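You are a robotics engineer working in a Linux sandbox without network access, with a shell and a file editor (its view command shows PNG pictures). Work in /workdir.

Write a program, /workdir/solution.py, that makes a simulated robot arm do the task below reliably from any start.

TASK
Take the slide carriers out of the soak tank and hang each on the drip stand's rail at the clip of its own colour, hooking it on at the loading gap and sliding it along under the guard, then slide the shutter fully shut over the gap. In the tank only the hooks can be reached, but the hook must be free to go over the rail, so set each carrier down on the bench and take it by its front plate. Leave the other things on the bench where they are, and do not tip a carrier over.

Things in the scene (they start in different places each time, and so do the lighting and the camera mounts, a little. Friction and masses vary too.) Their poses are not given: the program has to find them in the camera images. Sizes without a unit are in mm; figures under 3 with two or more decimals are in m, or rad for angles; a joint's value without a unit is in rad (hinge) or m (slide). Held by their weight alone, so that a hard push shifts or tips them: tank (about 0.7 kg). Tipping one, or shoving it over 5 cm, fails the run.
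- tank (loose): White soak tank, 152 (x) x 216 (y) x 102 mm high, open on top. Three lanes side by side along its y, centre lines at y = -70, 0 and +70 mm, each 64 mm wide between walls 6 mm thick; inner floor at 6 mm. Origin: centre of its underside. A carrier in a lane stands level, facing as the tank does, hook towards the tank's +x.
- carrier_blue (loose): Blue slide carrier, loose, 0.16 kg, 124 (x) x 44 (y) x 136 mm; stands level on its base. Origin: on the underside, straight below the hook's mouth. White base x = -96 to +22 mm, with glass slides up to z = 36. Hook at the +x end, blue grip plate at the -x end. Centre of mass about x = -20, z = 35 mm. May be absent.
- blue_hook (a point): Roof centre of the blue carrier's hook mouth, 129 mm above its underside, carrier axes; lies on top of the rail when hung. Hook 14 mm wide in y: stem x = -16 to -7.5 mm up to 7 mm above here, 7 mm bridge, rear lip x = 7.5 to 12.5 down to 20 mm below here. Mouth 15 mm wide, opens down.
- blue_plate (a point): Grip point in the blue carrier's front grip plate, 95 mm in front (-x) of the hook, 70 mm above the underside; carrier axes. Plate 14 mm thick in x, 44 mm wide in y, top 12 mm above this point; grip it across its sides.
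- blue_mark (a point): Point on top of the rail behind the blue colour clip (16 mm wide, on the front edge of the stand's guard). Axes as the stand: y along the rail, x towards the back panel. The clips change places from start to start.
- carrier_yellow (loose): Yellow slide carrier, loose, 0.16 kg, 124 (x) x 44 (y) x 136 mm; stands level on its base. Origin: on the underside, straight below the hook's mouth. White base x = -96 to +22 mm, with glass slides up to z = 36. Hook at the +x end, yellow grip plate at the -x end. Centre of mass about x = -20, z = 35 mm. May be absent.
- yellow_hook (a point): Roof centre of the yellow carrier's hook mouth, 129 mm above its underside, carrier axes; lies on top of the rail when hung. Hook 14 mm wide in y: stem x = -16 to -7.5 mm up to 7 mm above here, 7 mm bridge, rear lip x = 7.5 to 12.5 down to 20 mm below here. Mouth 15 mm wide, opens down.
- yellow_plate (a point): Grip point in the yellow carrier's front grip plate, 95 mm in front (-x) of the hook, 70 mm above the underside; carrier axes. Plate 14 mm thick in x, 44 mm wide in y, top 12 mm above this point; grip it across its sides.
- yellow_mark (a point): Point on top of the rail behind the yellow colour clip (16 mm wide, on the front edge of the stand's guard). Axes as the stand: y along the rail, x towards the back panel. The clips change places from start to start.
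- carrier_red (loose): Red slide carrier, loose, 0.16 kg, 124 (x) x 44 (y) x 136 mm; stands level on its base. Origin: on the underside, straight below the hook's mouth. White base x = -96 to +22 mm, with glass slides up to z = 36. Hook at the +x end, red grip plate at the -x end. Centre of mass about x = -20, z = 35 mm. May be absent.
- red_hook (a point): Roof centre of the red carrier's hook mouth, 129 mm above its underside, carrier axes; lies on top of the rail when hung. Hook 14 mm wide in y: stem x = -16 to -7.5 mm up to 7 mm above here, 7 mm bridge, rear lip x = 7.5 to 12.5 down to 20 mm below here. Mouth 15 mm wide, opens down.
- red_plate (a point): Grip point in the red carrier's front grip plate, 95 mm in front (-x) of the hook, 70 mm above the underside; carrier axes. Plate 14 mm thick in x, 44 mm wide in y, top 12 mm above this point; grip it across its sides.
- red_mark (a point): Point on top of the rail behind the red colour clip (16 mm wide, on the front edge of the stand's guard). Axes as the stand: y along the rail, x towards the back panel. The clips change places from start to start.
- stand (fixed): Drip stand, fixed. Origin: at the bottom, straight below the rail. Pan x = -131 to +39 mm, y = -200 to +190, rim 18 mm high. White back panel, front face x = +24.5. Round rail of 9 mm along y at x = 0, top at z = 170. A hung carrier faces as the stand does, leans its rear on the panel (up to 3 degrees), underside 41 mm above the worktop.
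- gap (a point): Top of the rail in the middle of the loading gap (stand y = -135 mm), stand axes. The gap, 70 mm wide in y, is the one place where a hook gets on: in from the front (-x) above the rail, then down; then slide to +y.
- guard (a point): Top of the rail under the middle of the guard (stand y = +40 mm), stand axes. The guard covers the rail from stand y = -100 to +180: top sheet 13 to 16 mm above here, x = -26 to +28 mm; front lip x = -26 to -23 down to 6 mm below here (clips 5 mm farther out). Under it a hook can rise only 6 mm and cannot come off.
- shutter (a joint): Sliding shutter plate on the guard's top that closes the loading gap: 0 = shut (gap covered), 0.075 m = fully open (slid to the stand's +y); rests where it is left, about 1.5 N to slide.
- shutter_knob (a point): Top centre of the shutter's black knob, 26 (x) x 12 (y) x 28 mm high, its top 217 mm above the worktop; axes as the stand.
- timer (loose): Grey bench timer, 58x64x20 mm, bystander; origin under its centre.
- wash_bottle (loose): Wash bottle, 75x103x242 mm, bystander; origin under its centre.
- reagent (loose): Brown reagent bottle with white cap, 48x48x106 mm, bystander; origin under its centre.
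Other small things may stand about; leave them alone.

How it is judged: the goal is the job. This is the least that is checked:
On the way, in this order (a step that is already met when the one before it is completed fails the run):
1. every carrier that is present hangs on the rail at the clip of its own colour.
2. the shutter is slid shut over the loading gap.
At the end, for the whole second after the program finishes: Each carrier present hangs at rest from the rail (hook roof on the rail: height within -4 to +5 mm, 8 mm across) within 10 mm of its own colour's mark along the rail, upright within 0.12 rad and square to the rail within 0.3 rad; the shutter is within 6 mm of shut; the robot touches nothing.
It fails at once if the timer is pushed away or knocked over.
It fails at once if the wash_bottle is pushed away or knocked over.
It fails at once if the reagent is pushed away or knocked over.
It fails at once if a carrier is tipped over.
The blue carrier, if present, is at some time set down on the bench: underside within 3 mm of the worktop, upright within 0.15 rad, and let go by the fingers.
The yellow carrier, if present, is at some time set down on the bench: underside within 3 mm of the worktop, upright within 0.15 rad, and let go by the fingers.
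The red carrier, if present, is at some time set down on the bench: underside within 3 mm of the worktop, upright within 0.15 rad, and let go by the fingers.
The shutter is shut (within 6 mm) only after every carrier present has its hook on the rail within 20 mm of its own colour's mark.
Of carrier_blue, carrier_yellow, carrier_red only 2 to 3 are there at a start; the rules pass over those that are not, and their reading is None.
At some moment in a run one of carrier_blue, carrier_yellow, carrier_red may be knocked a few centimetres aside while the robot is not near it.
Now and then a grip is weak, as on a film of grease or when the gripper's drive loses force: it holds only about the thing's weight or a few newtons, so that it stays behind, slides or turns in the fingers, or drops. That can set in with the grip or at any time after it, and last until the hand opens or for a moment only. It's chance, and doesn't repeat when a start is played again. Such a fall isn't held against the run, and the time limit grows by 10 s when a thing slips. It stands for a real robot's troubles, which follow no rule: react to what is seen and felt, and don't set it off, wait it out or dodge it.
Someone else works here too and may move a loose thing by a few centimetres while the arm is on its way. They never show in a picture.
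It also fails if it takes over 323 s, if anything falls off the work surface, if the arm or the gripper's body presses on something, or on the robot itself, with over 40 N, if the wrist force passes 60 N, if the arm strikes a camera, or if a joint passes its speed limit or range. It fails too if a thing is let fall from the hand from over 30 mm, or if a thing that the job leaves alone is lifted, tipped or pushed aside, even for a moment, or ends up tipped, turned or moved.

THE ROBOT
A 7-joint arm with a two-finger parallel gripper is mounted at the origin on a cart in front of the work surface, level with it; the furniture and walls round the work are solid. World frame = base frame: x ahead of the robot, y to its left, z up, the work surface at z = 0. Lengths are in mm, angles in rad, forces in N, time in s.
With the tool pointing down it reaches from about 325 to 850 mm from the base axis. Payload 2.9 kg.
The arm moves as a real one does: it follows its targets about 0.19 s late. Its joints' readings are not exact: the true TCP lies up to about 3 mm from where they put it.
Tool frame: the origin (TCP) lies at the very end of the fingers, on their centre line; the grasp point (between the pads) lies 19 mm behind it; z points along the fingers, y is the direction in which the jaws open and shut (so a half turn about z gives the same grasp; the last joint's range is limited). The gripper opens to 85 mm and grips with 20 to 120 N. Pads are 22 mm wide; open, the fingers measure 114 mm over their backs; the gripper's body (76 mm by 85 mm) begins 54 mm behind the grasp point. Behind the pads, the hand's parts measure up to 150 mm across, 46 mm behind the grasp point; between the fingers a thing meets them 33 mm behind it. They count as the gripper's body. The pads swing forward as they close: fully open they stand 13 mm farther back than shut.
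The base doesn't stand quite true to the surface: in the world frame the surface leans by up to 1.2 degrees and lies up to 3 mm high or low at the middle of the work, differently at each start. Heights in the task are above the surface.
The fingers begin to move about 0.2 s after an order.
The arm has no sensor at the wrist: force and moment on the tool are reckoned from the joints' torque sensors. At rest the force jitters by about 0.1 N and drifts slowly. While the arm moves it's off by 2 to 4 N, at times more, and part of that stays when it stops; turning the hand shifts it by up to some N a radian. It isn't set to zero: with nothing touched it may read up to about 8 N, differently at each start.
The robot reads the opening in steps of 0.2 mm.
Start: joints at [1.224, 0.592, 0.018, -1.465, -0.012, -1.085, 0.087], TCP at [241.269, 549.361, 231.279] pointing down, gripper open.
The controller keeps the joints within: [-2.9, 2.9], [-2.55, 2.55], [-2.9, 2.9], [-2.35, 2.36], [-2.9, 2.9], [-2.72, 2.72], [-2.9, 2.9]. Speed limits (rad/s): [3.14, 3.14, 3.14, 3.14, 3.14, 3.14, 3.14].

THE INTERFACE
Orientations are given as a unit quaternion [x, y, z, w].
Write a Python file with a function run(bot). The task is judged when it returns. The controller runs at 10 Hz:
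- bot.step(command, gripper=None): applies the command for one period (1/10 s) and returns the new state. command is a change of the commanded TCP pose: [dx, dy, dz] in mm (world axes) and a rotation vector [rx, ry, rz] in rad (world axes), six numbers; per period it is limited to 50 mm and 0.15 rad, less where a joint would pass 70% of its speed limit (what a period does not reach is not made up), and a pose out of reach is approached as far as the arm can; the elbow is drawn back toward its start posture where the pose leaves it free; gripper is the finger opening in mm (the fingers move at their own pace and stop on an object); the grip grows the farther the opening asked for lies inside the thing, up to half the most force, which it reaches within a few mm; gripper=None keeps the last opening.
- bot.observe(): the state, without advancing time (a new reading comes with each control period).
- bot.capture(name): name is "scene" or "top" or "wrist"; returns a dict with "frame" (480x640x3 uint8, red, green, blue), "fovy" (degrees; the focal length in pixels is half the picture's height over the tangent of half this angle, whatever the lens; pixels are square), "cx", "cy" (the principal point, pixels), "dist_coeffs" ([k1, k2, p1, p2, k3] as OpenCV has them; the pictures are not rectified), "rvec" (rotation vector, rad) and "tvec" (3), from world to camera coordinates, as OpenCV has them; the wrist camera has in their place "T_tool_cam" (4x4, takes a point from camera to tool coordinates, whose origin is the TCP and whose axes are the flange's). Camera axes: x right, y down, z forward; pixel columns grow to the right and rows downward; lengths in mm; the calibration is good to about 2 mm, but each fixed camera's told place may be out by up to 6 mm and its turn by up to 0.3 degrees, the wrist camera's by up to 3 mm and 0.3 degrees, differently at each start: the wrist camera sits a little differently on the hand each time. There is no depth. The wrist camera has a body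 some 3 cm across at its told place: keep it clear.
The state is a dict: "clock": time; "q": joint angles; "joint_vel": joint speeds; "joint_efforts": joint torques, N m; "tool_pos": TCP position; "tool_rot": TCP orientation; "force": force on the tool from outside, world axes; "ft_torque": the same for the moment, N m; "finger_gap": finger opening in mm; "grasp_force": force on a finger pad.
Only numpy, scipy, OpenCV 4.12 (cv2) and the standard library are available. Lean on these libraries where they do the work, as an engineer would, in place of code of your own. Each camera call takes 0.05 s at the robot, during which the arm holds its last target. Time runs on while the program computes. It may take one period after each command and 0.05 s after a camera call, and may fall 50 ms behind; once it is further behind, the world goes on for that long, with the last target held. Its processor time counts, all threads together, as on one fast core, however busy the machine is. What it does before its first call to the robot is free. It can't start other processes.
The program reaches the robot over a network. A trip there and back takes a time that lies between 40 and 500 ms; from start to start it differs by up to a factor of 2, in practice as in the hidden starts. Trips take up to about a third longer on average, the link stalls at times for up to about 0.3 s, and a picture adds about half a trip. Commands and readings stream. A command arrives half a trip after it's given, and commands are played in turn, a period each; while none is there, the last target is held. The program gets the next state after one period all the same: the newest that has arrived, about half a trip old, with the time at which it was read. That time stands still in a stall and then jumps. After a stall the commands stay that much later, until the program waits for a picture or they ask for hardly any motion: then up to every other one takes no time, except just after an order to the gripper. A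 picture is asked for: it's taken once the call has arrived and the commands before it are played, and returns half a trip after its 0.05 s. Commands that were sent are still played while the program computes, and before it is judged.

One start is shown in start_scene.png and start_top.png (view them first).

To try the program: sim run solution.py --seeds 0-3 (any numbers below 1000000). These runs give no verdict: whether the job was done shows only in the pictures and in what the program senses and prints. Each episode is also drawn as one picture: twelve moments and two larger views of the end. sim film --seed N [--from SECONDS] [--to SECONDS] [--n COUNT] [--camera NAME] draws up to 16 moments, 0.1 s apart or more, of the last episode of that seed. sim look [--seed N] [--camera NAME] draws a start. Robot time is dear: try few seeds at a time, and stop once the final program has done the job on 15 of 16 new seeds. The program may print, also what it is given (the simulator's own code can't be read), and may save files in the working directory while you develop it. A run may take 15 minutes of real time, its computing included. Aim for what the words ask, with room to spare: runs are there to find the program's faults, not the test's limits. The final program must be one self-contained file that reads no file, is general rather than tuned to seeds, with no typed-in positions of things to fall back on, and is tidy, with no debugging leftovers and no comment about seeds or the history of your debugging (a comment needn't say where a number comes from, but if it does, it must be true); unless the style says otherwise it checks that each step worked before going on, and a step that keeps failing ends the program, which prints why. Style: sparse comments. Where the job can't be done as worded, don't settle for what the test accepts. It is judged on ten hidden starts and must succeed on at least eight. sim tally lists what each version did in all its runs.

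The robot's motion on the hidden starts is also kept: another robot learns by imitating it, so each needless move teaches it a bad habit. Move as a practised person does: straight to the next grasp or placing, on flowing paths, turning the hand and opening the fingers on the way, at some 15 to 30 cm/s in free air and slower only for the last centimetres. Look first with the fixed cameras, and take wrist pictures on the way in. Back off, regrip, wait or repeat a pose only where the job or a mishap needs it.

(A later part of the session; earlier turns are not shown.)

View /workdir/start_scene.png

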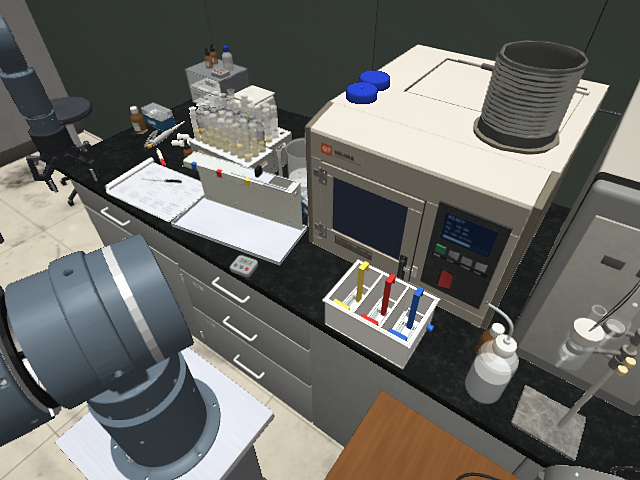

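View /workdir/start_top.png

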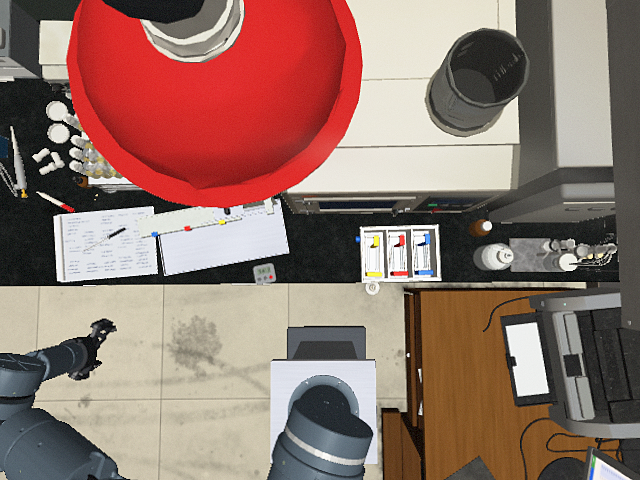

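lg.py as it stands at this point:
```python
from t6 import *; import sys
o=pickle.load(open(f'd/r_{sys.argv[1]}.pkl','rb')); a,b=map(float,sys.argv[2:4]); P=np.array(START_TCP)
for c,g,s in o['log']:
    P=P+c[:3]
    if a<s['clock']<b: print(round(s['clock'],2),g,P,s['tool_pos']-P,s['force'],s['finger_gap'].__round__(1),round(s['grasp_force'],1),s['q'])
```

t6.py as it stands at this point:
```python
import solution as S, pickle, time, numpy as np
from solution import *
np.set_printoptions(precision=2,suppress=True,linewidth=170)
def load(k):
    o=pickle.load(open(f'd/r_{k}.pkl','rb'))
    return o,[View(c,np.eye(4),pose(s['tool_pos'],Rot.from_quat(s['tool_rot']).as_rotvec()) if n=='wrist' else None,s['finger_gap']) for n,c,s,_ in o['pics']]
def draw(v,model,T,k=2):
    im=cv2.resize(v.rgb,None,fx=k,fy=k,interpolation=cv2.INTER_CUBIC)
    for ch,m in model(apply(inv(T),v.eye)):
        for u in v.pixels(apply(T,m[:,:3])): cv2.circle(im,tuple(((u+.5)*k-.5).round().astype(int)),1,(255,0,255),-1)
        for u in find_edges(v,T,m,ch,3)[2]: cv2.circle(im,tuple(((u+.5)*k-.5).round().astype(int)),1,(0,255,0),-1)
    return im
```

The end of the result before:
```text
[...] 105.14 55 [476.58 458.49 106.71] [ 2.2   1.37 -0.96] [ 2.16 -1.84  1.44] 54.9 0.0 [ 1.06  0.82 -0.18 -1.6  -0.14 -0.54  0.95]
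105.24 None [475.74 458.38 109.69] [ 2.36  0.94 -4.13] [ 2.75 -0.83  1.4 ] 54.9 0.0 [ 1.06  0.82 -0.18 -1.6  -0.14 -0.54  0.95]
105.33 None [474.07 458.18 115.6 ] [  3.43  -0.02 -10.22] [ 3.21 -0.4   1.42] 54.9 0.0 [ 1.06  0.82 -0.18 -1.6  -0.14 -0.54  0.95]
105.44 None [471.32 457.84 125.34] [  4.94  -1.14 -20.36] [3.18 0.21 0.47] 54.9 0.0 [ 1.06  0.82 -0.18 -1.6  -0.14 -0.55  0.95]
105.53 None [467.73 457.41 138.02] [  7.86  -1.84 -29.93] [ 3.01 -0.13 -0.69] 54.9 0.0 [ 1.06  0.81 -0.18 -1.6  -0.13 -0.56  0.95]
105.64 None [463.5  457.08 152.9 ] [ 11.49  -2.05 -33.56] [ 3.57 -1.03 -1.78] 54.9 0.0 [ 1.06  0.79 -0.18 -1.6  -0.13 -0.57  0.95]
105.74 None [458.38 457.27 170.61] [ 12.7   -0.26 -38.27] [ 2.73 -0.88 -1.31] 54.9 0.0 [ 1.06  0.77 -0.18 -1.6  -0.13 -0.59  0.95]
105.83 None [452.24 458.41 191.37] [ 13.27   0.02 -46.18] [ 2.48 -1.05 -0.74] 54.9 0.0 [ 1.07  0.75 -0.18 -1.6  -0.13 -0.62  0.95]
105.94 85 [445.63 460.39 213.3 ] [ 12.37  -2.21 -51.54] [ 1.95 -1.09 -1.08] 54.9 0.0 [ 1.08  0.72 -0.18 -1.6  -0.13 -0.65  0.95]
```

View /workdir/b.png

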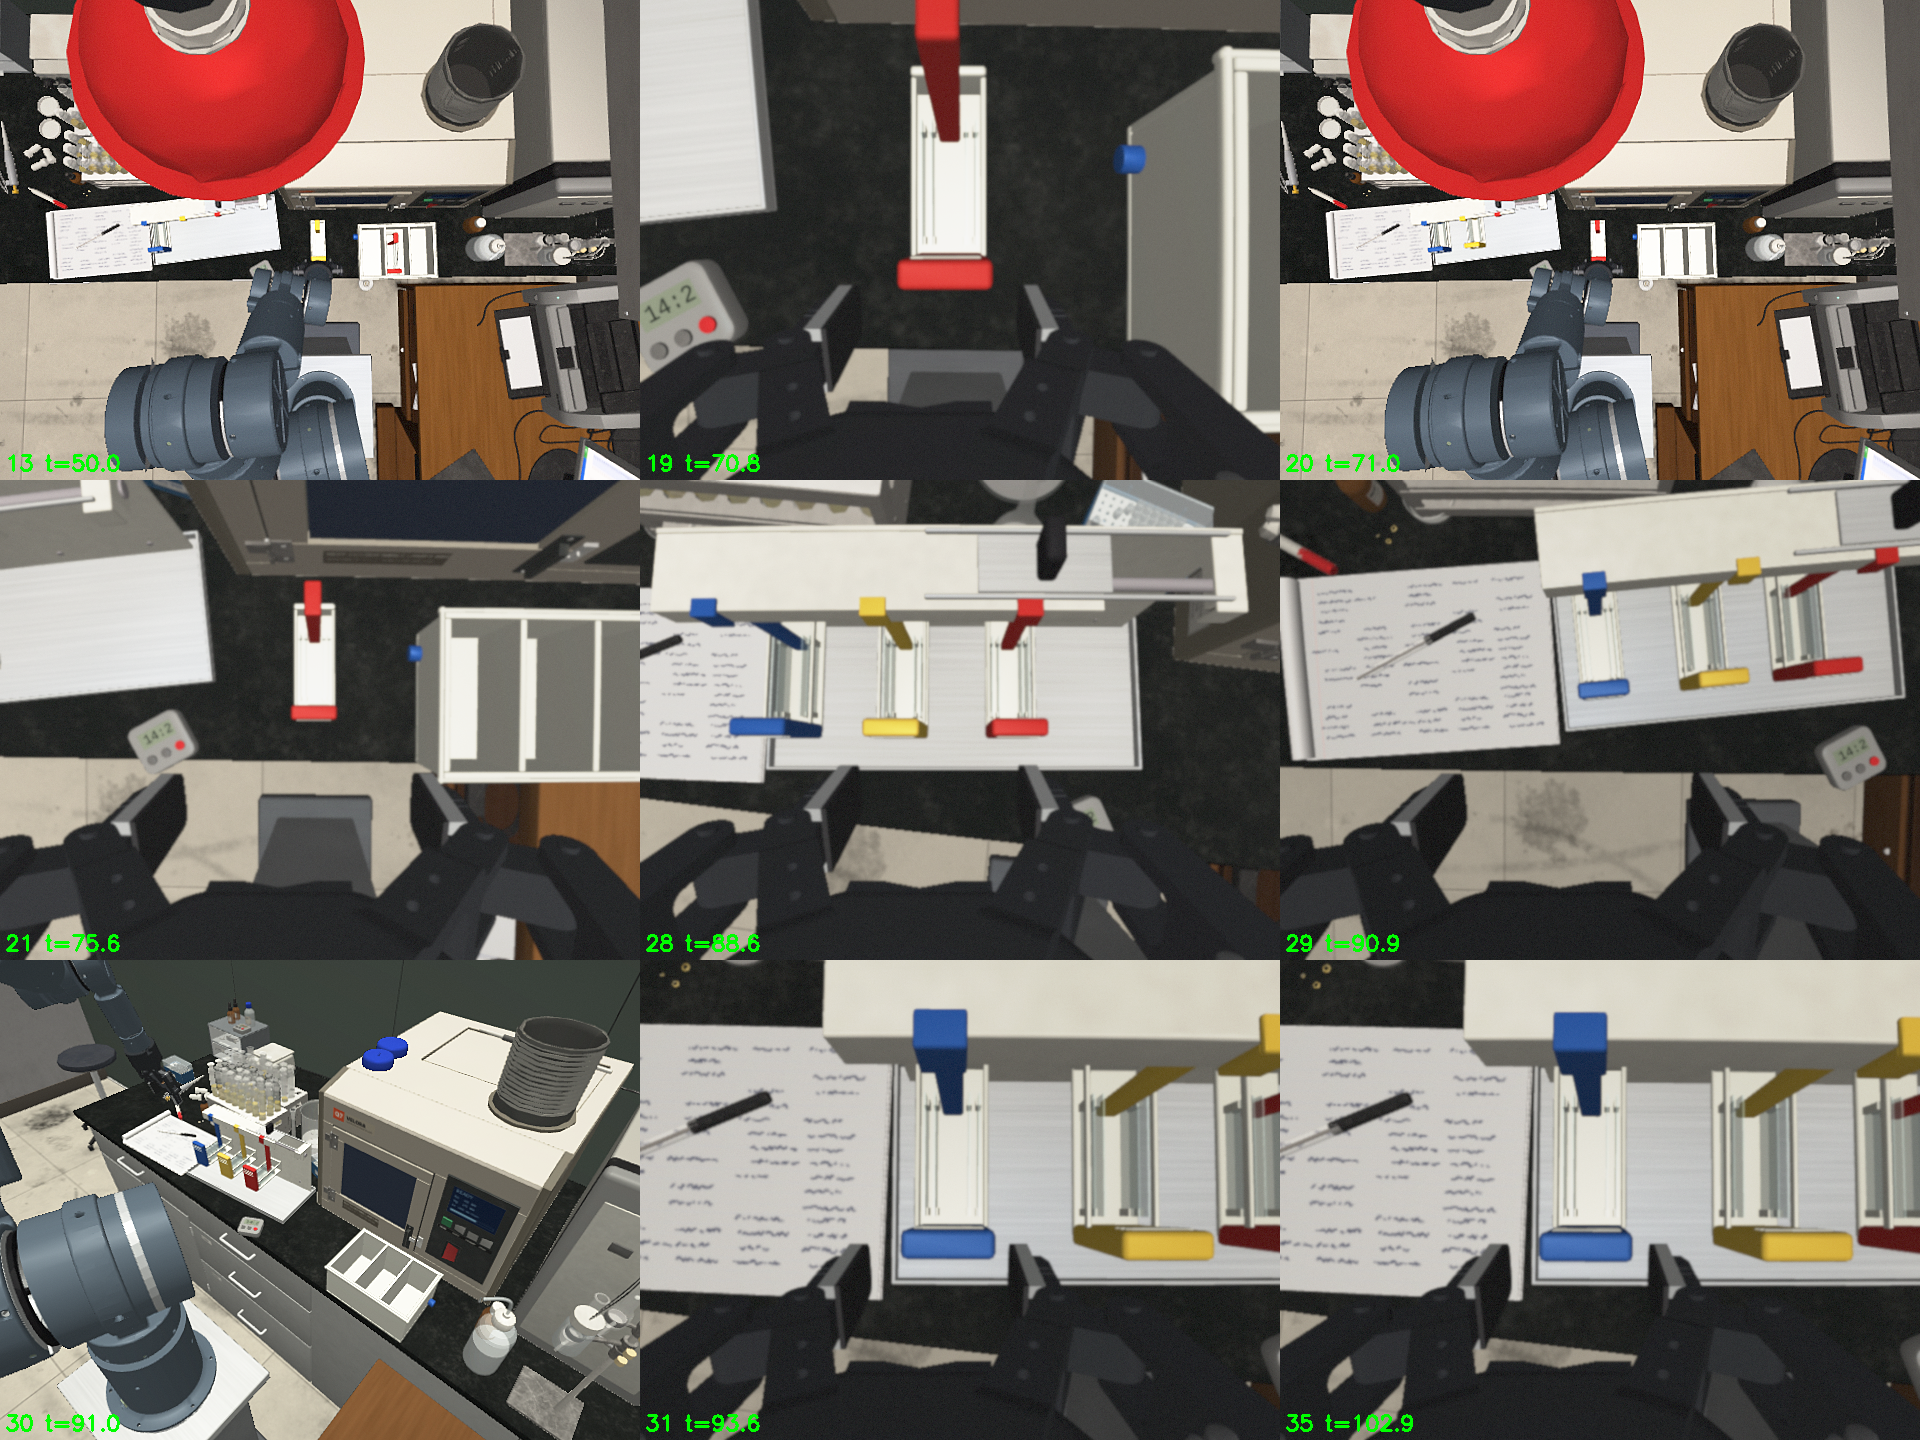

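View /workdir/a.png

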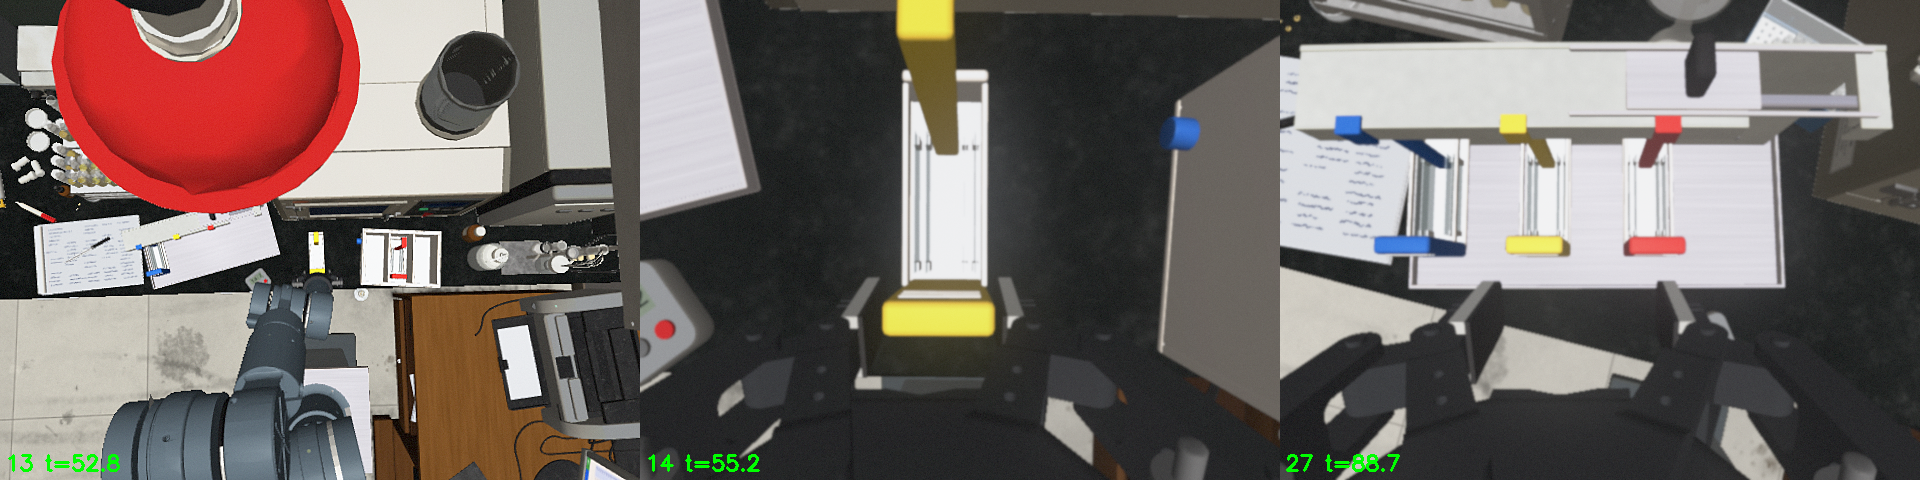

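```bash
cd /workdir; python3 lg.py 5 26.5 31.5 | cut -c1-110; cat > t10.py <<'E'
from t6 import *
def fk(q):
    T=np.eye(4)
    for a,o,ang in zip([(0,0,1),(0,1,0),(0,0,1),(0,-1,0),(0,0,1),(0,-1,0),(0,0,1)],[(0,0,0),(0,126.6,371.25),(0,0,0),(0,-99.33,475.5),(0,0,0),(0,-74.02,373.65),(0,0,0)],q): T=T@pose(o,np.multiply(a,ang))
    return T@pose((0,0,359.08),(0,0,np.pi))
if __name__=='__main__':
  for k in range(1,6):
    o=pickle.load(open(f'd/r_{k}.pkl','rb'))
    for i in (2,3,4,6):
        n,c,s,j=o['pics'][i]; T=fk(s['q']); T2=fk(s['q']+.01*s['joint_vel']); print(k,i,T[:3,3]-s['tool_pos'],'v',100*(T2-T)[:3,3],'w',np.degrees(100*turn_of(T2@inv(T))),round(s['clock']-o['log'][j-1][2]['clock'],2))
E
python3 t10.py
```

```text
26.58 None [518.31 167.91  94.8 ] [2.82 1.34 5.91] [-10.47   1.39   0.13] 43.0 61.5 [ 0.56  0.65 -0.18 -1.93  
26.68 None [518.31 167.91  94.8 ] [2.82 1.34 5.86] [-10.66   1.37   0.25] 43.0 61.5 [ 0.56  0.65 -0.18 -1.93  
26.77 None [518.31 167.91  94.8 ] [2.82 1.35 5.85] [-10.81   1.32   0.56] 43.0 61.5 [ 0.56  0.65 -0.18 -1.93  
26.88 None [518.31 167.91  94.5 ] [2.83 1.35 6.14] [-10.67   1.31   0.21] 43.0 61.5 [ 0.56  0.65 -0.18 -1.93  
26.98 None [518.3  167.91  94.2 ] [2.83 1.36 6.42] [-10.56   1.29   0.03] 43.0 61.5 [ 0.56  0.65 -0.18 -1.93  
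27.07 None [518.3  167.91  93.9 ] [2.83 1.36 6.71] [-10.92   1.31   0.54] 43.0 61.5 [ 0.56  0.65 -0.18 -1.93  
27.18 None [518.3  167.91  93.6 ] [2.83 1.37 6.94] [-10.93   1.19   0.69] 43.0 61.5 [ 0.56  0.65 -0.18 -1.93  
27.28 None [518.29 167.91  93.3 ] [2.84 1.37 7.18] [-11.12   1.15   0.7 ] 43.0 61.5 [ 0.56  0.65 -0.18 -1.93  
27.38 None [518.29 167.91  93.  ] [2.85 1.38 7.39] [-11.23   1.35   0.82] 43.0 61.5 [ 0.56  0.65 -0.18 -1.93  
27.48 None [518.29 167.9   92.7 ] [2.83 1.41 6.91] [-10.67   1.39   0.08] 43.0 61.5 [ 0.56  0.65 -0.18 -1.93  
27.58 None [518.28 167.9   92.4 ] [2.82 1.41 6.77] [-10.67   1.42   0.43] 43.0 61.5 [ 0.56  0.65 -0.18 -1.93  
27.68 None [518.28 167.9   92.1 ] [2.82 1.4  6.77] [-10.73   1.36   0.46] 43.0 61.5 [ 0.56  0.65 -0.18 -1.93  
27.77 None [518.28 167.9   91.8 ] [2.83 1.39 6.81] [-10.81   1.32   0.3 ] 43.0 61.5 [ 0.56  0.65 -0.18 -1.93  
27.88 None [518.27 167.9   91.5 ] [2.83 1.38 6.79] [-10.82   1.35   0.43] 43.0 61.5 [ 0.56  0.66 -0.18 -1.93  
27.97 None [518.27 167.9   91.2 ] [2.83 1.38 6.84] [-10.97   1.35   0.54] 43.0 61.5 [ 0.56  0.66 -0.18 -1.93  
28.08 None [518.27 167.9   90.9 ] [2.83 1.36 6.79] [-11.14   1.2    0.37] 43.0 61.5 [ 0.56  0.66 -0.18 -1.93  
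28.18 None [518.26 167.89  90.6 ] [2.84 1.33 6.81] [-11.13   1.11   0.37] 43.0 61.5 [ 0.56  0.66 -0.18 -1.93  
28.28 None [518.26 167.89  90.3 ] [2.84 1.32 6.79] [-11.11   1.12   0.31] 43.0 61.5 [ 0.56  0.66 -0.18 -1.93  
28.38 None [518.25 167.89  90.  ] [2.84 1.31 6.78] [-11.13   1.02   0.48] 43.0 61.5 [ 0.56  0.66 -0.18 -1.93  
28.48 None [518.25 167.89  89.7 ] [2.84 1.3  6.78] [-11.11   0.83   0.49] 43.0 61.5 [ 0.56  0.66 -0.18 -1.93  
28.58 None [518.25 167.89  89.4 ] [2.83 1.36 6.77] [-10.83   0.42   0.52] 43.0 61.5 [ 0.56  0.66 -0.18 -1.93  
28.68 None [518.24 167.89  89.1 ] [2.83 1.38 6.76] [-10.97   0.61   0.48] 43.0 61.5 [ 0.56  0.66 -0.18 -1.93  
28.77 None [518.24 167.89  88.8 ] [2.82 1.39 6.8 ] [-11.02   0.73   0.51] 43.0 61.5 [ 0.56  0.66 -0.18 -1.93  
28.88 None [518.24 167.88  88.5 ] [2.82 1.39 6.77] [-11.16   0.67   0.51] 43.0 61.5 [ 0.56  0.66 -0.18 -1.93  
28.98 None [518.23 167.88  88.2 ] [2.82 1.39 6.74] [-11.37   0.83   0.49] 43.0 61.5 [ 0.56  0.66 -0.18 -1.93  
29.08 None [518.23 167.88  87.9 ] [2.83 1.36 6.74] [-11.2    1.19   0.52] 43.0 61.5 [ 0.56  0.66 -0.18 -1.93  
29.18 None [518.23 167.88  87.6 ] [2.83 1.35 6.74] [-11.3    1.12   0.5 ] 43.0 61.5 [ 0.56  0.66 -0.18 -1.93  
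29.28 None [518.26 167.89  90.33] [2.8  1.32 3.72] [-11.35   1.11   0.34] 43.0 61.5 [ 0.56  0.66 -0.18 -1.93  
29.38 None [518.31 167.91  94.37] [ 2.74  1.33 -0.64] [-11.11   0.88   0.35] 43.0 61.5 [ 0.56  0.66 -0.18 -1.9
29.48 None [518.36 167.93  99.12] [ 2.69  1.34 -5.44] [-10.39   0.62  -0.67] 43.0 61.5 [ 0.56  0.66 -0.18 -1.9
29.58 None [518.42 167.95 103.89] [  2.62   1.31 -10.23] [-10.59   0.55  -0.5 ] 43.0 61.5 [ 0.56  0.66 -0.18 -
29.68 None [518.48 167.98 108.66] [  2.57   1.3  -14.99] [-10.32   0.41  -1.01] 43.0 61.5 [ 0.56  0.66 -0.18 -
29.78 None [518.53 167.99 113.32] [  2.02   1.75 -17.65] [-3.98  3.13 -3.94] 43.0 61.1 [ 0.56  0.66 -0.18 -1.9
29.88 None [517.9  167.85 117.07] [  0.73  -0.67 -17.26] [-3.89  2.18 -4.87] 43.0 61.1 [ 0.56  0.65 -0.18 -1.9
29.98 None [515.47 167.27 118.96] [  1.99  -1.04 -12.92] [-4.5   1.7  -5.42] 43.0 61.1 [ 0.56  0.64 -0.19 -1.9
30.08 None [511.39 166.29 119.4 ] [ 6.99  1.21 -7.63] [-4.46  2.49 -4.97] 43.0 61.1 [ 0.57  0.63 -0.19 -1.93  
30.18 None [506.77 165.18 119.46] [11.15  2.74 -3.62] [-4.45  2.56 -5.1 ] 43.0 61.1 [ 0.57  0.62 -0.2  -1.92  
30.28 None [502.13 164.06 119.52] [16.04  4.7  -0.27] [-3.98  2.67 -5.45] 43.0 61.1 [ 0.58  0.62 -0.2  -1.92  
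30.38 None [497.5  162.95 119.58] [19.42  6.34  1.96] [-2.03  3.88 -4.77] 43.0 61.1 [ 0.58  0.61 -0.2  -1.93  
30.48 None [492.86 161.83 119.64] [15.46  4.27  0.47] [-2.65  4.1  -4.44] 43.0 61.1 [ 0.59  0.61 -0.2  -1.94  
30.58 None [488.25 160.72 119.7 ] [12.97  2.76 -0.44] [-3.62  4.24 -4.32] 43.0 61.1 [ 0.59  0.6  -0.2  -1.96  
30.68 None [484.32 159.77 119.75] [14.12  2.96  0.12] [-2.37  4.68 -4.19] 43.0 61.1 [ 0.59  0.6  -0.21 -1.97  
30.78 None [482.17 159.26 119.78] [11.45  2.62  0.02] [-2.85  4.42 -4.16] 43.0 61.1 [ 0.6   0.59 -0.21 -1.98  
30.88 None [481.66 159.14 119.79] [7.58 1.71 0.08] [-2.91  4.19 -4.47] 43.0 61.1 [ 0.6   0.58 -0.21 -2.    0.1
30.98 None [484.49 159.82 119.75] [1.04 0.2  0.21] [-3.57  3.77 -4.39] 43.0 61.1 [ 0.61  0.58 -0.21 -2.01  0.1
31.08 None [489.31 160.98 119.69] [-6.08 -1.46  0.34] [-3.39  3.78 -4.67] 43.0 61.1 [ 0.61  0.58 -0.21 -2.01  
31.18 None [495.45 162.45 119.61] [-12.68  -3.02   0.42] [-3.29  3.62 -4.65] 43.0 61.1 [ 0.61  0.58 -0.21 -2.0
31.28 None [501.81 163.98 119.52] [-19.13  -4.59   0.47] [-3.61  3.43 -4.78] 43.0 61.1 [ 0.61  0.58 -0.21 -2.0
31.38 None [508.1  165.5  119.44] [-21.52  -4.2    2.23] [-6.96  1.67 -5.54] 43.0 61.1 [ 0.61  0.58 -0.21 -2.0
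31.48 None [513.72 166.85 118.91] [-17.81  -2.74   5.81] [-5.71  2.83 -3.52] 43.0 61.1 [ 0.61  0.58 -0.21 -1.9
1 2 [-0.01 -0.01 -0.01] v [ 2.8  -5.17  0.63] w [-0.57 -0.54 -0.24] 0.2
1 3 [-0.02 -0.   -0.01] v [-2.23  0.19 -1.63] w [ 0.24  0.29 -0.1 ] 0.2
1 4 [-0.    0.01 -0.01] v [-13.47 -21.74  -0.86] w [-0.5   0.52 -2.38] 0.21
1 6 [-0.01  0.01 -0.01] v [-1.39  0.12 -0.02] w [ 0.01  0.12 -0.04] 0.22
2 2 [-0.01 -0.01 -0.01] v [ 2.95 -6.17  0.14] w [-0.63 -0.53 -0.34] 0.2
2 3 [-0.02 -0.   -0.01] v [-2.02  1.65 -1.58] w [0.24 0.24 0.09] 0.2
2 4 [-0.    0.01 -0.01] v [ -9.86 -16.2   -1.35] w [-0.11  0.4  -1.97] 0.22
2 6 [-0.01  0.01 -0.01] v [-1.17 -0.26  0.32] w [-0.06  0.05  0.24] 0.24
3 2 [-0.01 -0.01 -0.01] v [ 1.13 -3.28 -0.43] w [-0.34 -0.23 -0.12] 0.2
3 3 [-0.02  0.   -0.01] v [-1.65  2.25 -0.75] w [0.48 0.12 0.01] 0.26
3 4 [-0.    0.01 -0.01] v [ 3.87  2.05 -1.38] w [ 0.42 -0.11  0.29] 0.19
3 6 [-0.01  0.01 -0.01] v [-2.64  0.51  0.05] w [0.03 0.15 0.03] 0.2
4 2 [-0.02 -0.01 -0.01] v [ 5.09 -7.58  1.54] w [-0.78 -0.85 -0.47] 0.13
4 3 [-0.02 -0.   -0.01] v [-1.27 -4.33  0.26] w [ 0.56  0.19 -0.77] 0.15
4 4 [-0.    0.01 -0.01] v [ 4.13  6.27 -1.66] w [0.43 0.1  0.54] 0.17
4 6 [-0.01  0.01 -0.01] v [-5.04 -0.82 -0.33] w [ 0.01  0.32 -0.18] 0.28
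5 2 [-0.02 -0.01 -0.01] v [ 2.74 -4.35  0.92] w [-0.52 -0.55 -0.17] 0.21
5 3 [-0.02 -0.   -0.01] v [-2.09  0.95 -1.1 ] w [ 0.33  0.22 -0.02] 0.33
5 4 [-0.    0.01 -0.01] v [ 1.34  0.25 -2.44] w [0.21 0.18 0.36] 0.19
5 6 [-0.01  0.01 -0.01] v [-3.15 -0.79  0.33] w [-0.01  0.15 -0.1 ] 0.21
```

```bash
cd /workdir; python3 lg.py 5 23.2 26.8; python3 -c "
from t10 import *
o=pickle.load(open('d/r_5.pkl','rb'))
for c,g,s in o['log']:
  if 25<s['clock']<30.2: print(round(s['clock'],2),np.degrees(c[3:]),np.degrees(turn_of(fk(s['q'])@pose(turn=(np.pi,0,0)))),np.round(s['q']*100,2),s['joint_efforts'])
" | awk 'NR%3==0'
```

```text
23.27 None [518.61 168.02 119.3 ] [-1.24 -0.45 -0.24] [-5.95  2.16 -2.22] 43.0 61.2 [ 0.59  0.63 -0.22 -1.91  0.21 -0.38  0.01]
23.38 None [518.61 168.02 119.3 ] [-0.5  -0.24 -0.13] [-6.27  1.91 -2.42] 43.0 61.2 [ 0.59  0.63 -0.22 -1.91  0.2  -0.38  0.01]
23.48 None [518.61 168.02 119.3 ] [-0.35 -0.16 -0.22] [-6.25  1.95 -2.26] 43.0 61.2 [ 0.59  0.63 -0.22 -1.91  0.2  -0.38  0.02]
23.57 None [518.61 168.02 119.3 ] [-0.21 -0.07 -0.27] [-6.08  1.87 -2.19] 43.0 61.2 [ 0.59  0.63 -0.22 -1.91  0.2  -0.38  0.02]
23.68 None [518.61 168.02 119.3 ] [-0.11 -0.01 -0.38] [-6.25  1.87 -2.23] 43.0 61.2 [ 0.59  0.63 -0.21 -1.91  0.2  -0.38  0.02]
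23.78 None [518.9  168.09 119.3 ] [-0.29 -0.02 -0.45] [-6.25  1.81 -2.21] 43.0 61.2 [ 0.59  0.63 -0.21 -1.91  0.2  -0.38  0.02]
23.88 None [519.19 168.16 119.29] [-0.47 -0.04 -0.52] [-6.25  1.88 -2.07] 43.0 61.2 [ 0.59  0.63 -0.21 -1.91  0.2  -0.38  0.02]
23.98 None [519.48 168.23 119.29] [-0.65 -0.08 -0.59] [-6.34  1.85 -2.16] 43.0 61.2 [ 0.58  0.63 -0.21 -1.91  0.19 -0.38  0.02]
24.08 None [519.77 168.31 119.29] [-0.8  -0.17 -0.66] [-6.36  1.86 -2.07] 43.0 61.2 [ 0.58  0.63 -0.21 -1.91  0.19 -0.38  0.02]
24.18 None [520.07 168.38 119.28] [-0.95 -0.26 -0.74] [-6.37  1.89 -1.93] 43.0 61.2 [ 0.58  0.63 -0.21 -1.91  0.19 -0.38  0.02]
24.28 None [520.36 168.45 119.28] [-1.11 -0.35 -0.81] [-6.34  1.93 -1.95] 43.0 61.2 [ 0.58  0.63 -0.21 -1.91  0.19 -0.38  0.03]
24.38 None [520.65 168.52 119.27] [-1.27 -0.44 -0.88] [-6.43  2.08 -1.99] 43.0 61.2 [ 0.58  0.63 -0.21 -1.91  0.19 -0.38  0.03]
24.48 None [520.94 168.59 119.27] [-1.44 -0.53 -0.95] [-6.33  2.02 -2.03] 43.0 61.2 [ 0.58  0.63 -0.21 -1.91  0.19 -0.38  0.03]
24.58 None [521.23 168.66 119.27] [-1.6  -0.63 -1.02] [-6.4   2.09 -2.  ] 43.0 61.2 [ 0.58  0.63 -0.21 -1.91  0.19 -0.38  0.03]
24.68 None [521.52 168.73 119.26] [-1.77 -0.72 -1.08] [-6.26  2.19 -1.93] 43.0 61.2 [ 0.58  0.63 -0.21 -1.91  0.19 -0.38  0.03]
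24.78 None [521.82 168.8  119.26] [-1.94 -0.82 -1.15] [-6.29  2.14 -1.93] 43.0 61.2 [ 0.58  0.63 -0.21 -1.91  0.18 -0.38  0.03]
24.88 None [522.11 168.87 119.26] [-2.11 -0.91 -1.21] [-6.3   2.14 -1.99] 43.0 61.2 [ 0.58  0.63 -0.2  -1.91  0.18 -0.38  0.03]
24.98 None [522.4  168.94 119.25] [-2.14 -0.94 -1.19] [-6.88  1.96 -2.32] 43.0 61.2 [ 0.58  0.63 -0.2  -1.91  0.18 -0.38  0.03]
25.08 None [522.69 169.01 119.25] [-1.17 -0.46 -0.64] [-7.48  1.81 -2.07] 43.0 61.2 [ 0.58  0.63 -0.2  -1.91  0.18 -0.38  0.03]
25.18 None [522.98 169.08 119.24] [-1.43 -0.53 -0.77] [-8.71  1.6  -1.54] 43.0 61.2 [ 0.58  0.63 -0.2  -1.91  0.18 -0.38  0.03]
25.28 None [523.27 169.15 119.24] [-1.7  -0.63 -0.82] [-10.8    1.19  -0.79] 43.0 61.4 [ 0.58  0.63 -0.2  -1.91  0.18 -0.38  0.03]
25.38 None [521.24 168.66 119.  ] [ 0.39 -0.17 -0.61] [-12.47   0.65  -0.39] 43.0 61.5 [ 0.58  0.63 -0.2  -1.91  0.18 -0.38  0.04]
25.48 None [519.38 168.21 117.52] [2.26 0.25 0.76] [-13.51   0.51  -0.16] 43.0 61.6 [ 0.58  0.63 -0.2  -1.91  0.18 -0.38  0.04]
25.58 None [518.58 168.01 114.22] [3.05 0.51 4.05] [-13.29   0.18  -0.16] 43.0 61.6 [ 0.57  0.63 -0.2  -1.91  0.18 -0.38  0.04]
25.68 None [518.49 167.98 109.9 ] [3.12 0.61 8.32] [-12.94  -0.3   -0.32] 43.0 61.5 [ 0.57  0.63 -0.2  -1.91  0.18 -0.38  0.04]
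25.78 None [518.44 167.96 105.43] [ 3.08  1.08 12.59] [-10.33  -0.68  -1.37] 43.0 61.3 [ 0.57  0.63 -0.2  -1.91  0.18 -0.38  0.04]
25.88 None [518.39 167.94 100.99] [ 2.81  2.06 16.1 ] [-10.55   0.31   0.24] 43.0 61.4 [ 0.57  0.63 -0.2  -1.91  0.18 -0.38  0.04]
25.98 None [518.34 167.92  97.26] [ 2.86  1.84 17.98] [-10.79   1.27   1.16] 43.0 61.4 [ 0.57  0.63 -0.19 -1.92  0.18 -0.36  0.04]
26.08 None [518.32 167.92  95.26] [ 2.9   1.64 16.14] [-10.63   1.65   1.24] 43.0 61.5 [ 0.57  0.63 -0.19 -1.92  0.18 -0.35  0.04]
26.18 None [518.31 167.91  94.8 ] [ 2.89  1.42 12.23] [-9.8   1.6   0.67] 43.0 61.5 [ 0.57  0.64 -0.19 -1.92  0.18 -0.34  0.04]
26.27 None [518.31 167.91  94.8 ] [2.89 1.26 9.47] [-9.85  1.37  0.47] 43.0 61.5 [ 0.57  0.65 -0.18 -1.93  0.18 -0.34  0.03]
26.38 None [518.31 167.91  94.8 ] [2.83 1.35 7.05] [-10.1    1.52  -0.23] 43.0 61.5 [ 0.56  0.65 -0.18 -1.93  0.18 -0.33  0.03]
26.48 None [518.31 167.91  94.8 ] [2.82 1.34 6.21] [-10.27   1.53  -0.09] 43.0 61.5 [ 0.56  0.65 -0.18 -1.93  0.18 -0.33  0.03]
26.58 None [518.31 167.91  94.8 ] [2.82 1.34 5.91] [-10.47   1.39   0.13] 43.0 61.5 [ 0.56  0.65 -0.18 -1.93  0.18 -0.33  0.03]
26.68 None [518.31 167.91  94.8 ] [2.82 1.34 5.86] [-10.66   1.37   0.25] 43.0 61.5 [ 0.56  0.65 -0.18 -1.93  0.18 -0.33  0.03]
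26.77 None [518.31 167.91  94.8 ] [2.82 1.35 5.85] [-10.81   1.32   0.56] 43.0 61.5 [ 0.56  0.65 -0.18 -1.93  0.18 -0.33  0.03]
25.28 [ 0. -0. -0.] [  1.37 -14.03  13.29] [  57.62   62.6   -20.18 -190.76   17.89  -38.21    3.47] [ -25.75 -111.11    1.93   38.39   -8.49   -3.3     0.61]
25.58 [ 0. -0. -0.] [  1.36 -13.99  13.28] [  57.5    62.6   -20.03 -190.74   17.67  -38.28    3.69] [ -22.33 -121.78    2.18   27.57   -8.45   -1.36    0.54]
25.88 [ 0. -0. -0.] [  1.49 -14.11  13.36] [  57.42   62.59  -19.62 -191.17   17.67  -37.54    3.73] [-27.69 -40.21   2.62   2.34  -3.05  12.44  -0.33]
26.18 [ 0. -0. -0.] [  1.48 -14.35  13.44] [  56.69   64.06  -18.64 -192.43   17.67  -34.33    3.54] [-25.25 -37.88   1.61   5.21   3.91  11.21  -1.13]
26.48 [ 0. -0. -0.] [  1.47 -14.33  13.44] [  56.33   65.08  -18.19 -192.77   17.91  -32.97    3.33] [-25.3  -37.74   1.54   5.1    3.25  11.25  -1.19]
26.77 [ 0. -0. -0.] [  1.48 -14.34  13.44] [  56.3    65.13  -18.14 -192.83   17.92  -32.85    3.32] [-25.63 -34.76   2.     5.23   3.09  11.5   -1.18]
27.07 [ 0. -0. -0.] [  1.49 -14.34  13.44] [  56.28   65.13  -18.12 -192.84   17.92  -32.82    3.32] [-25.63 -32.89   1.88   5.18   2.78  11.54  -1.11]
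27.38 [ 0. -0. -0.] [  1.5  -14.37  13.43] [  56.23   65.14  -18.06 -192.92   17.93  -32.68    3.31] [-25.66 -28.96   2.01   5.5    3.06  11.77  -1.11]
27.68 [ 0. -0. -0.] [  1.48 -14.33  13.44] [  56.18   65.42  -17.96 -192.95   17.93  -32.42    3.32] [-25.7  -34.52   1.89   5.08   3.46  11.6   -1.28]
27.97 [ 0. -0. -0.] [  1.48 -14.33  13.44] [  56.13   65.56  -17.89 -193.     17.93  -32.23    3.32] [-25.66 -34.59   1.86   5.25   3.86  11.68  -1.35]
28.28 [ 0. -0. -0.] [  1.46 -14.33  13.47] [  56.07   65.72  -17.82 -193.06   17.93  -32.01    3.27] [-25.69 -34.8    1.86   5.31   4.48  11.67  -1.25]
28.58 [ 0. -0. -0.] [  1.48 -14.33  13.44] [  56.01   65.88  -17.76 -193.1    18.06  -31.8     3.2 ] [-25.31 -34.81   2.47   5.26   3.05  11.64  -1.1 ]
28.88 [ 0. -0. -0.] [  1.48 -14.33  13.44] [  55.97   66.04  -17.69 -193.15   18.08  -31.6     3.19] [-25.49 -34.93   2.06   5.36   3.73  11.68  -1.18]
29.18 [ 0. -0. -0.] [  1.47 -14.32  13.47] [  55.92   66.2   -17.62 -193.2    18.08  -31.39    3.14] [-25.72 -35.05   1.88   5.22   4.41  11.8   -1.23]
29.48 [ 0. -0. -0.] [  1.48 -14.33  13.44] [  55.88   66.32  -17.59 -193.22   18.21  -31.23    3.06] [-21.18 -52.87  -1.12   7.19   2.73   9.82  -1.03]
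29.78 [ 0. -0. -0.] [  1.55 -14.24  13.48] [  55.89   65.89  -17.57 -193.1    18.19  -31.91    3.02] [  21.45 -141.43  -32.78   25.31   -2.77   -5.42    0.67]
30.08 [ 0. -0. -0.] [  1.5  -14.16  13.11] [  56.96   63.    -19.19 -192.6    17.88  -35.58    3.75] [  20.64 -118.38  -27.73   33.46   -7.84   -4.49    0.47]
```

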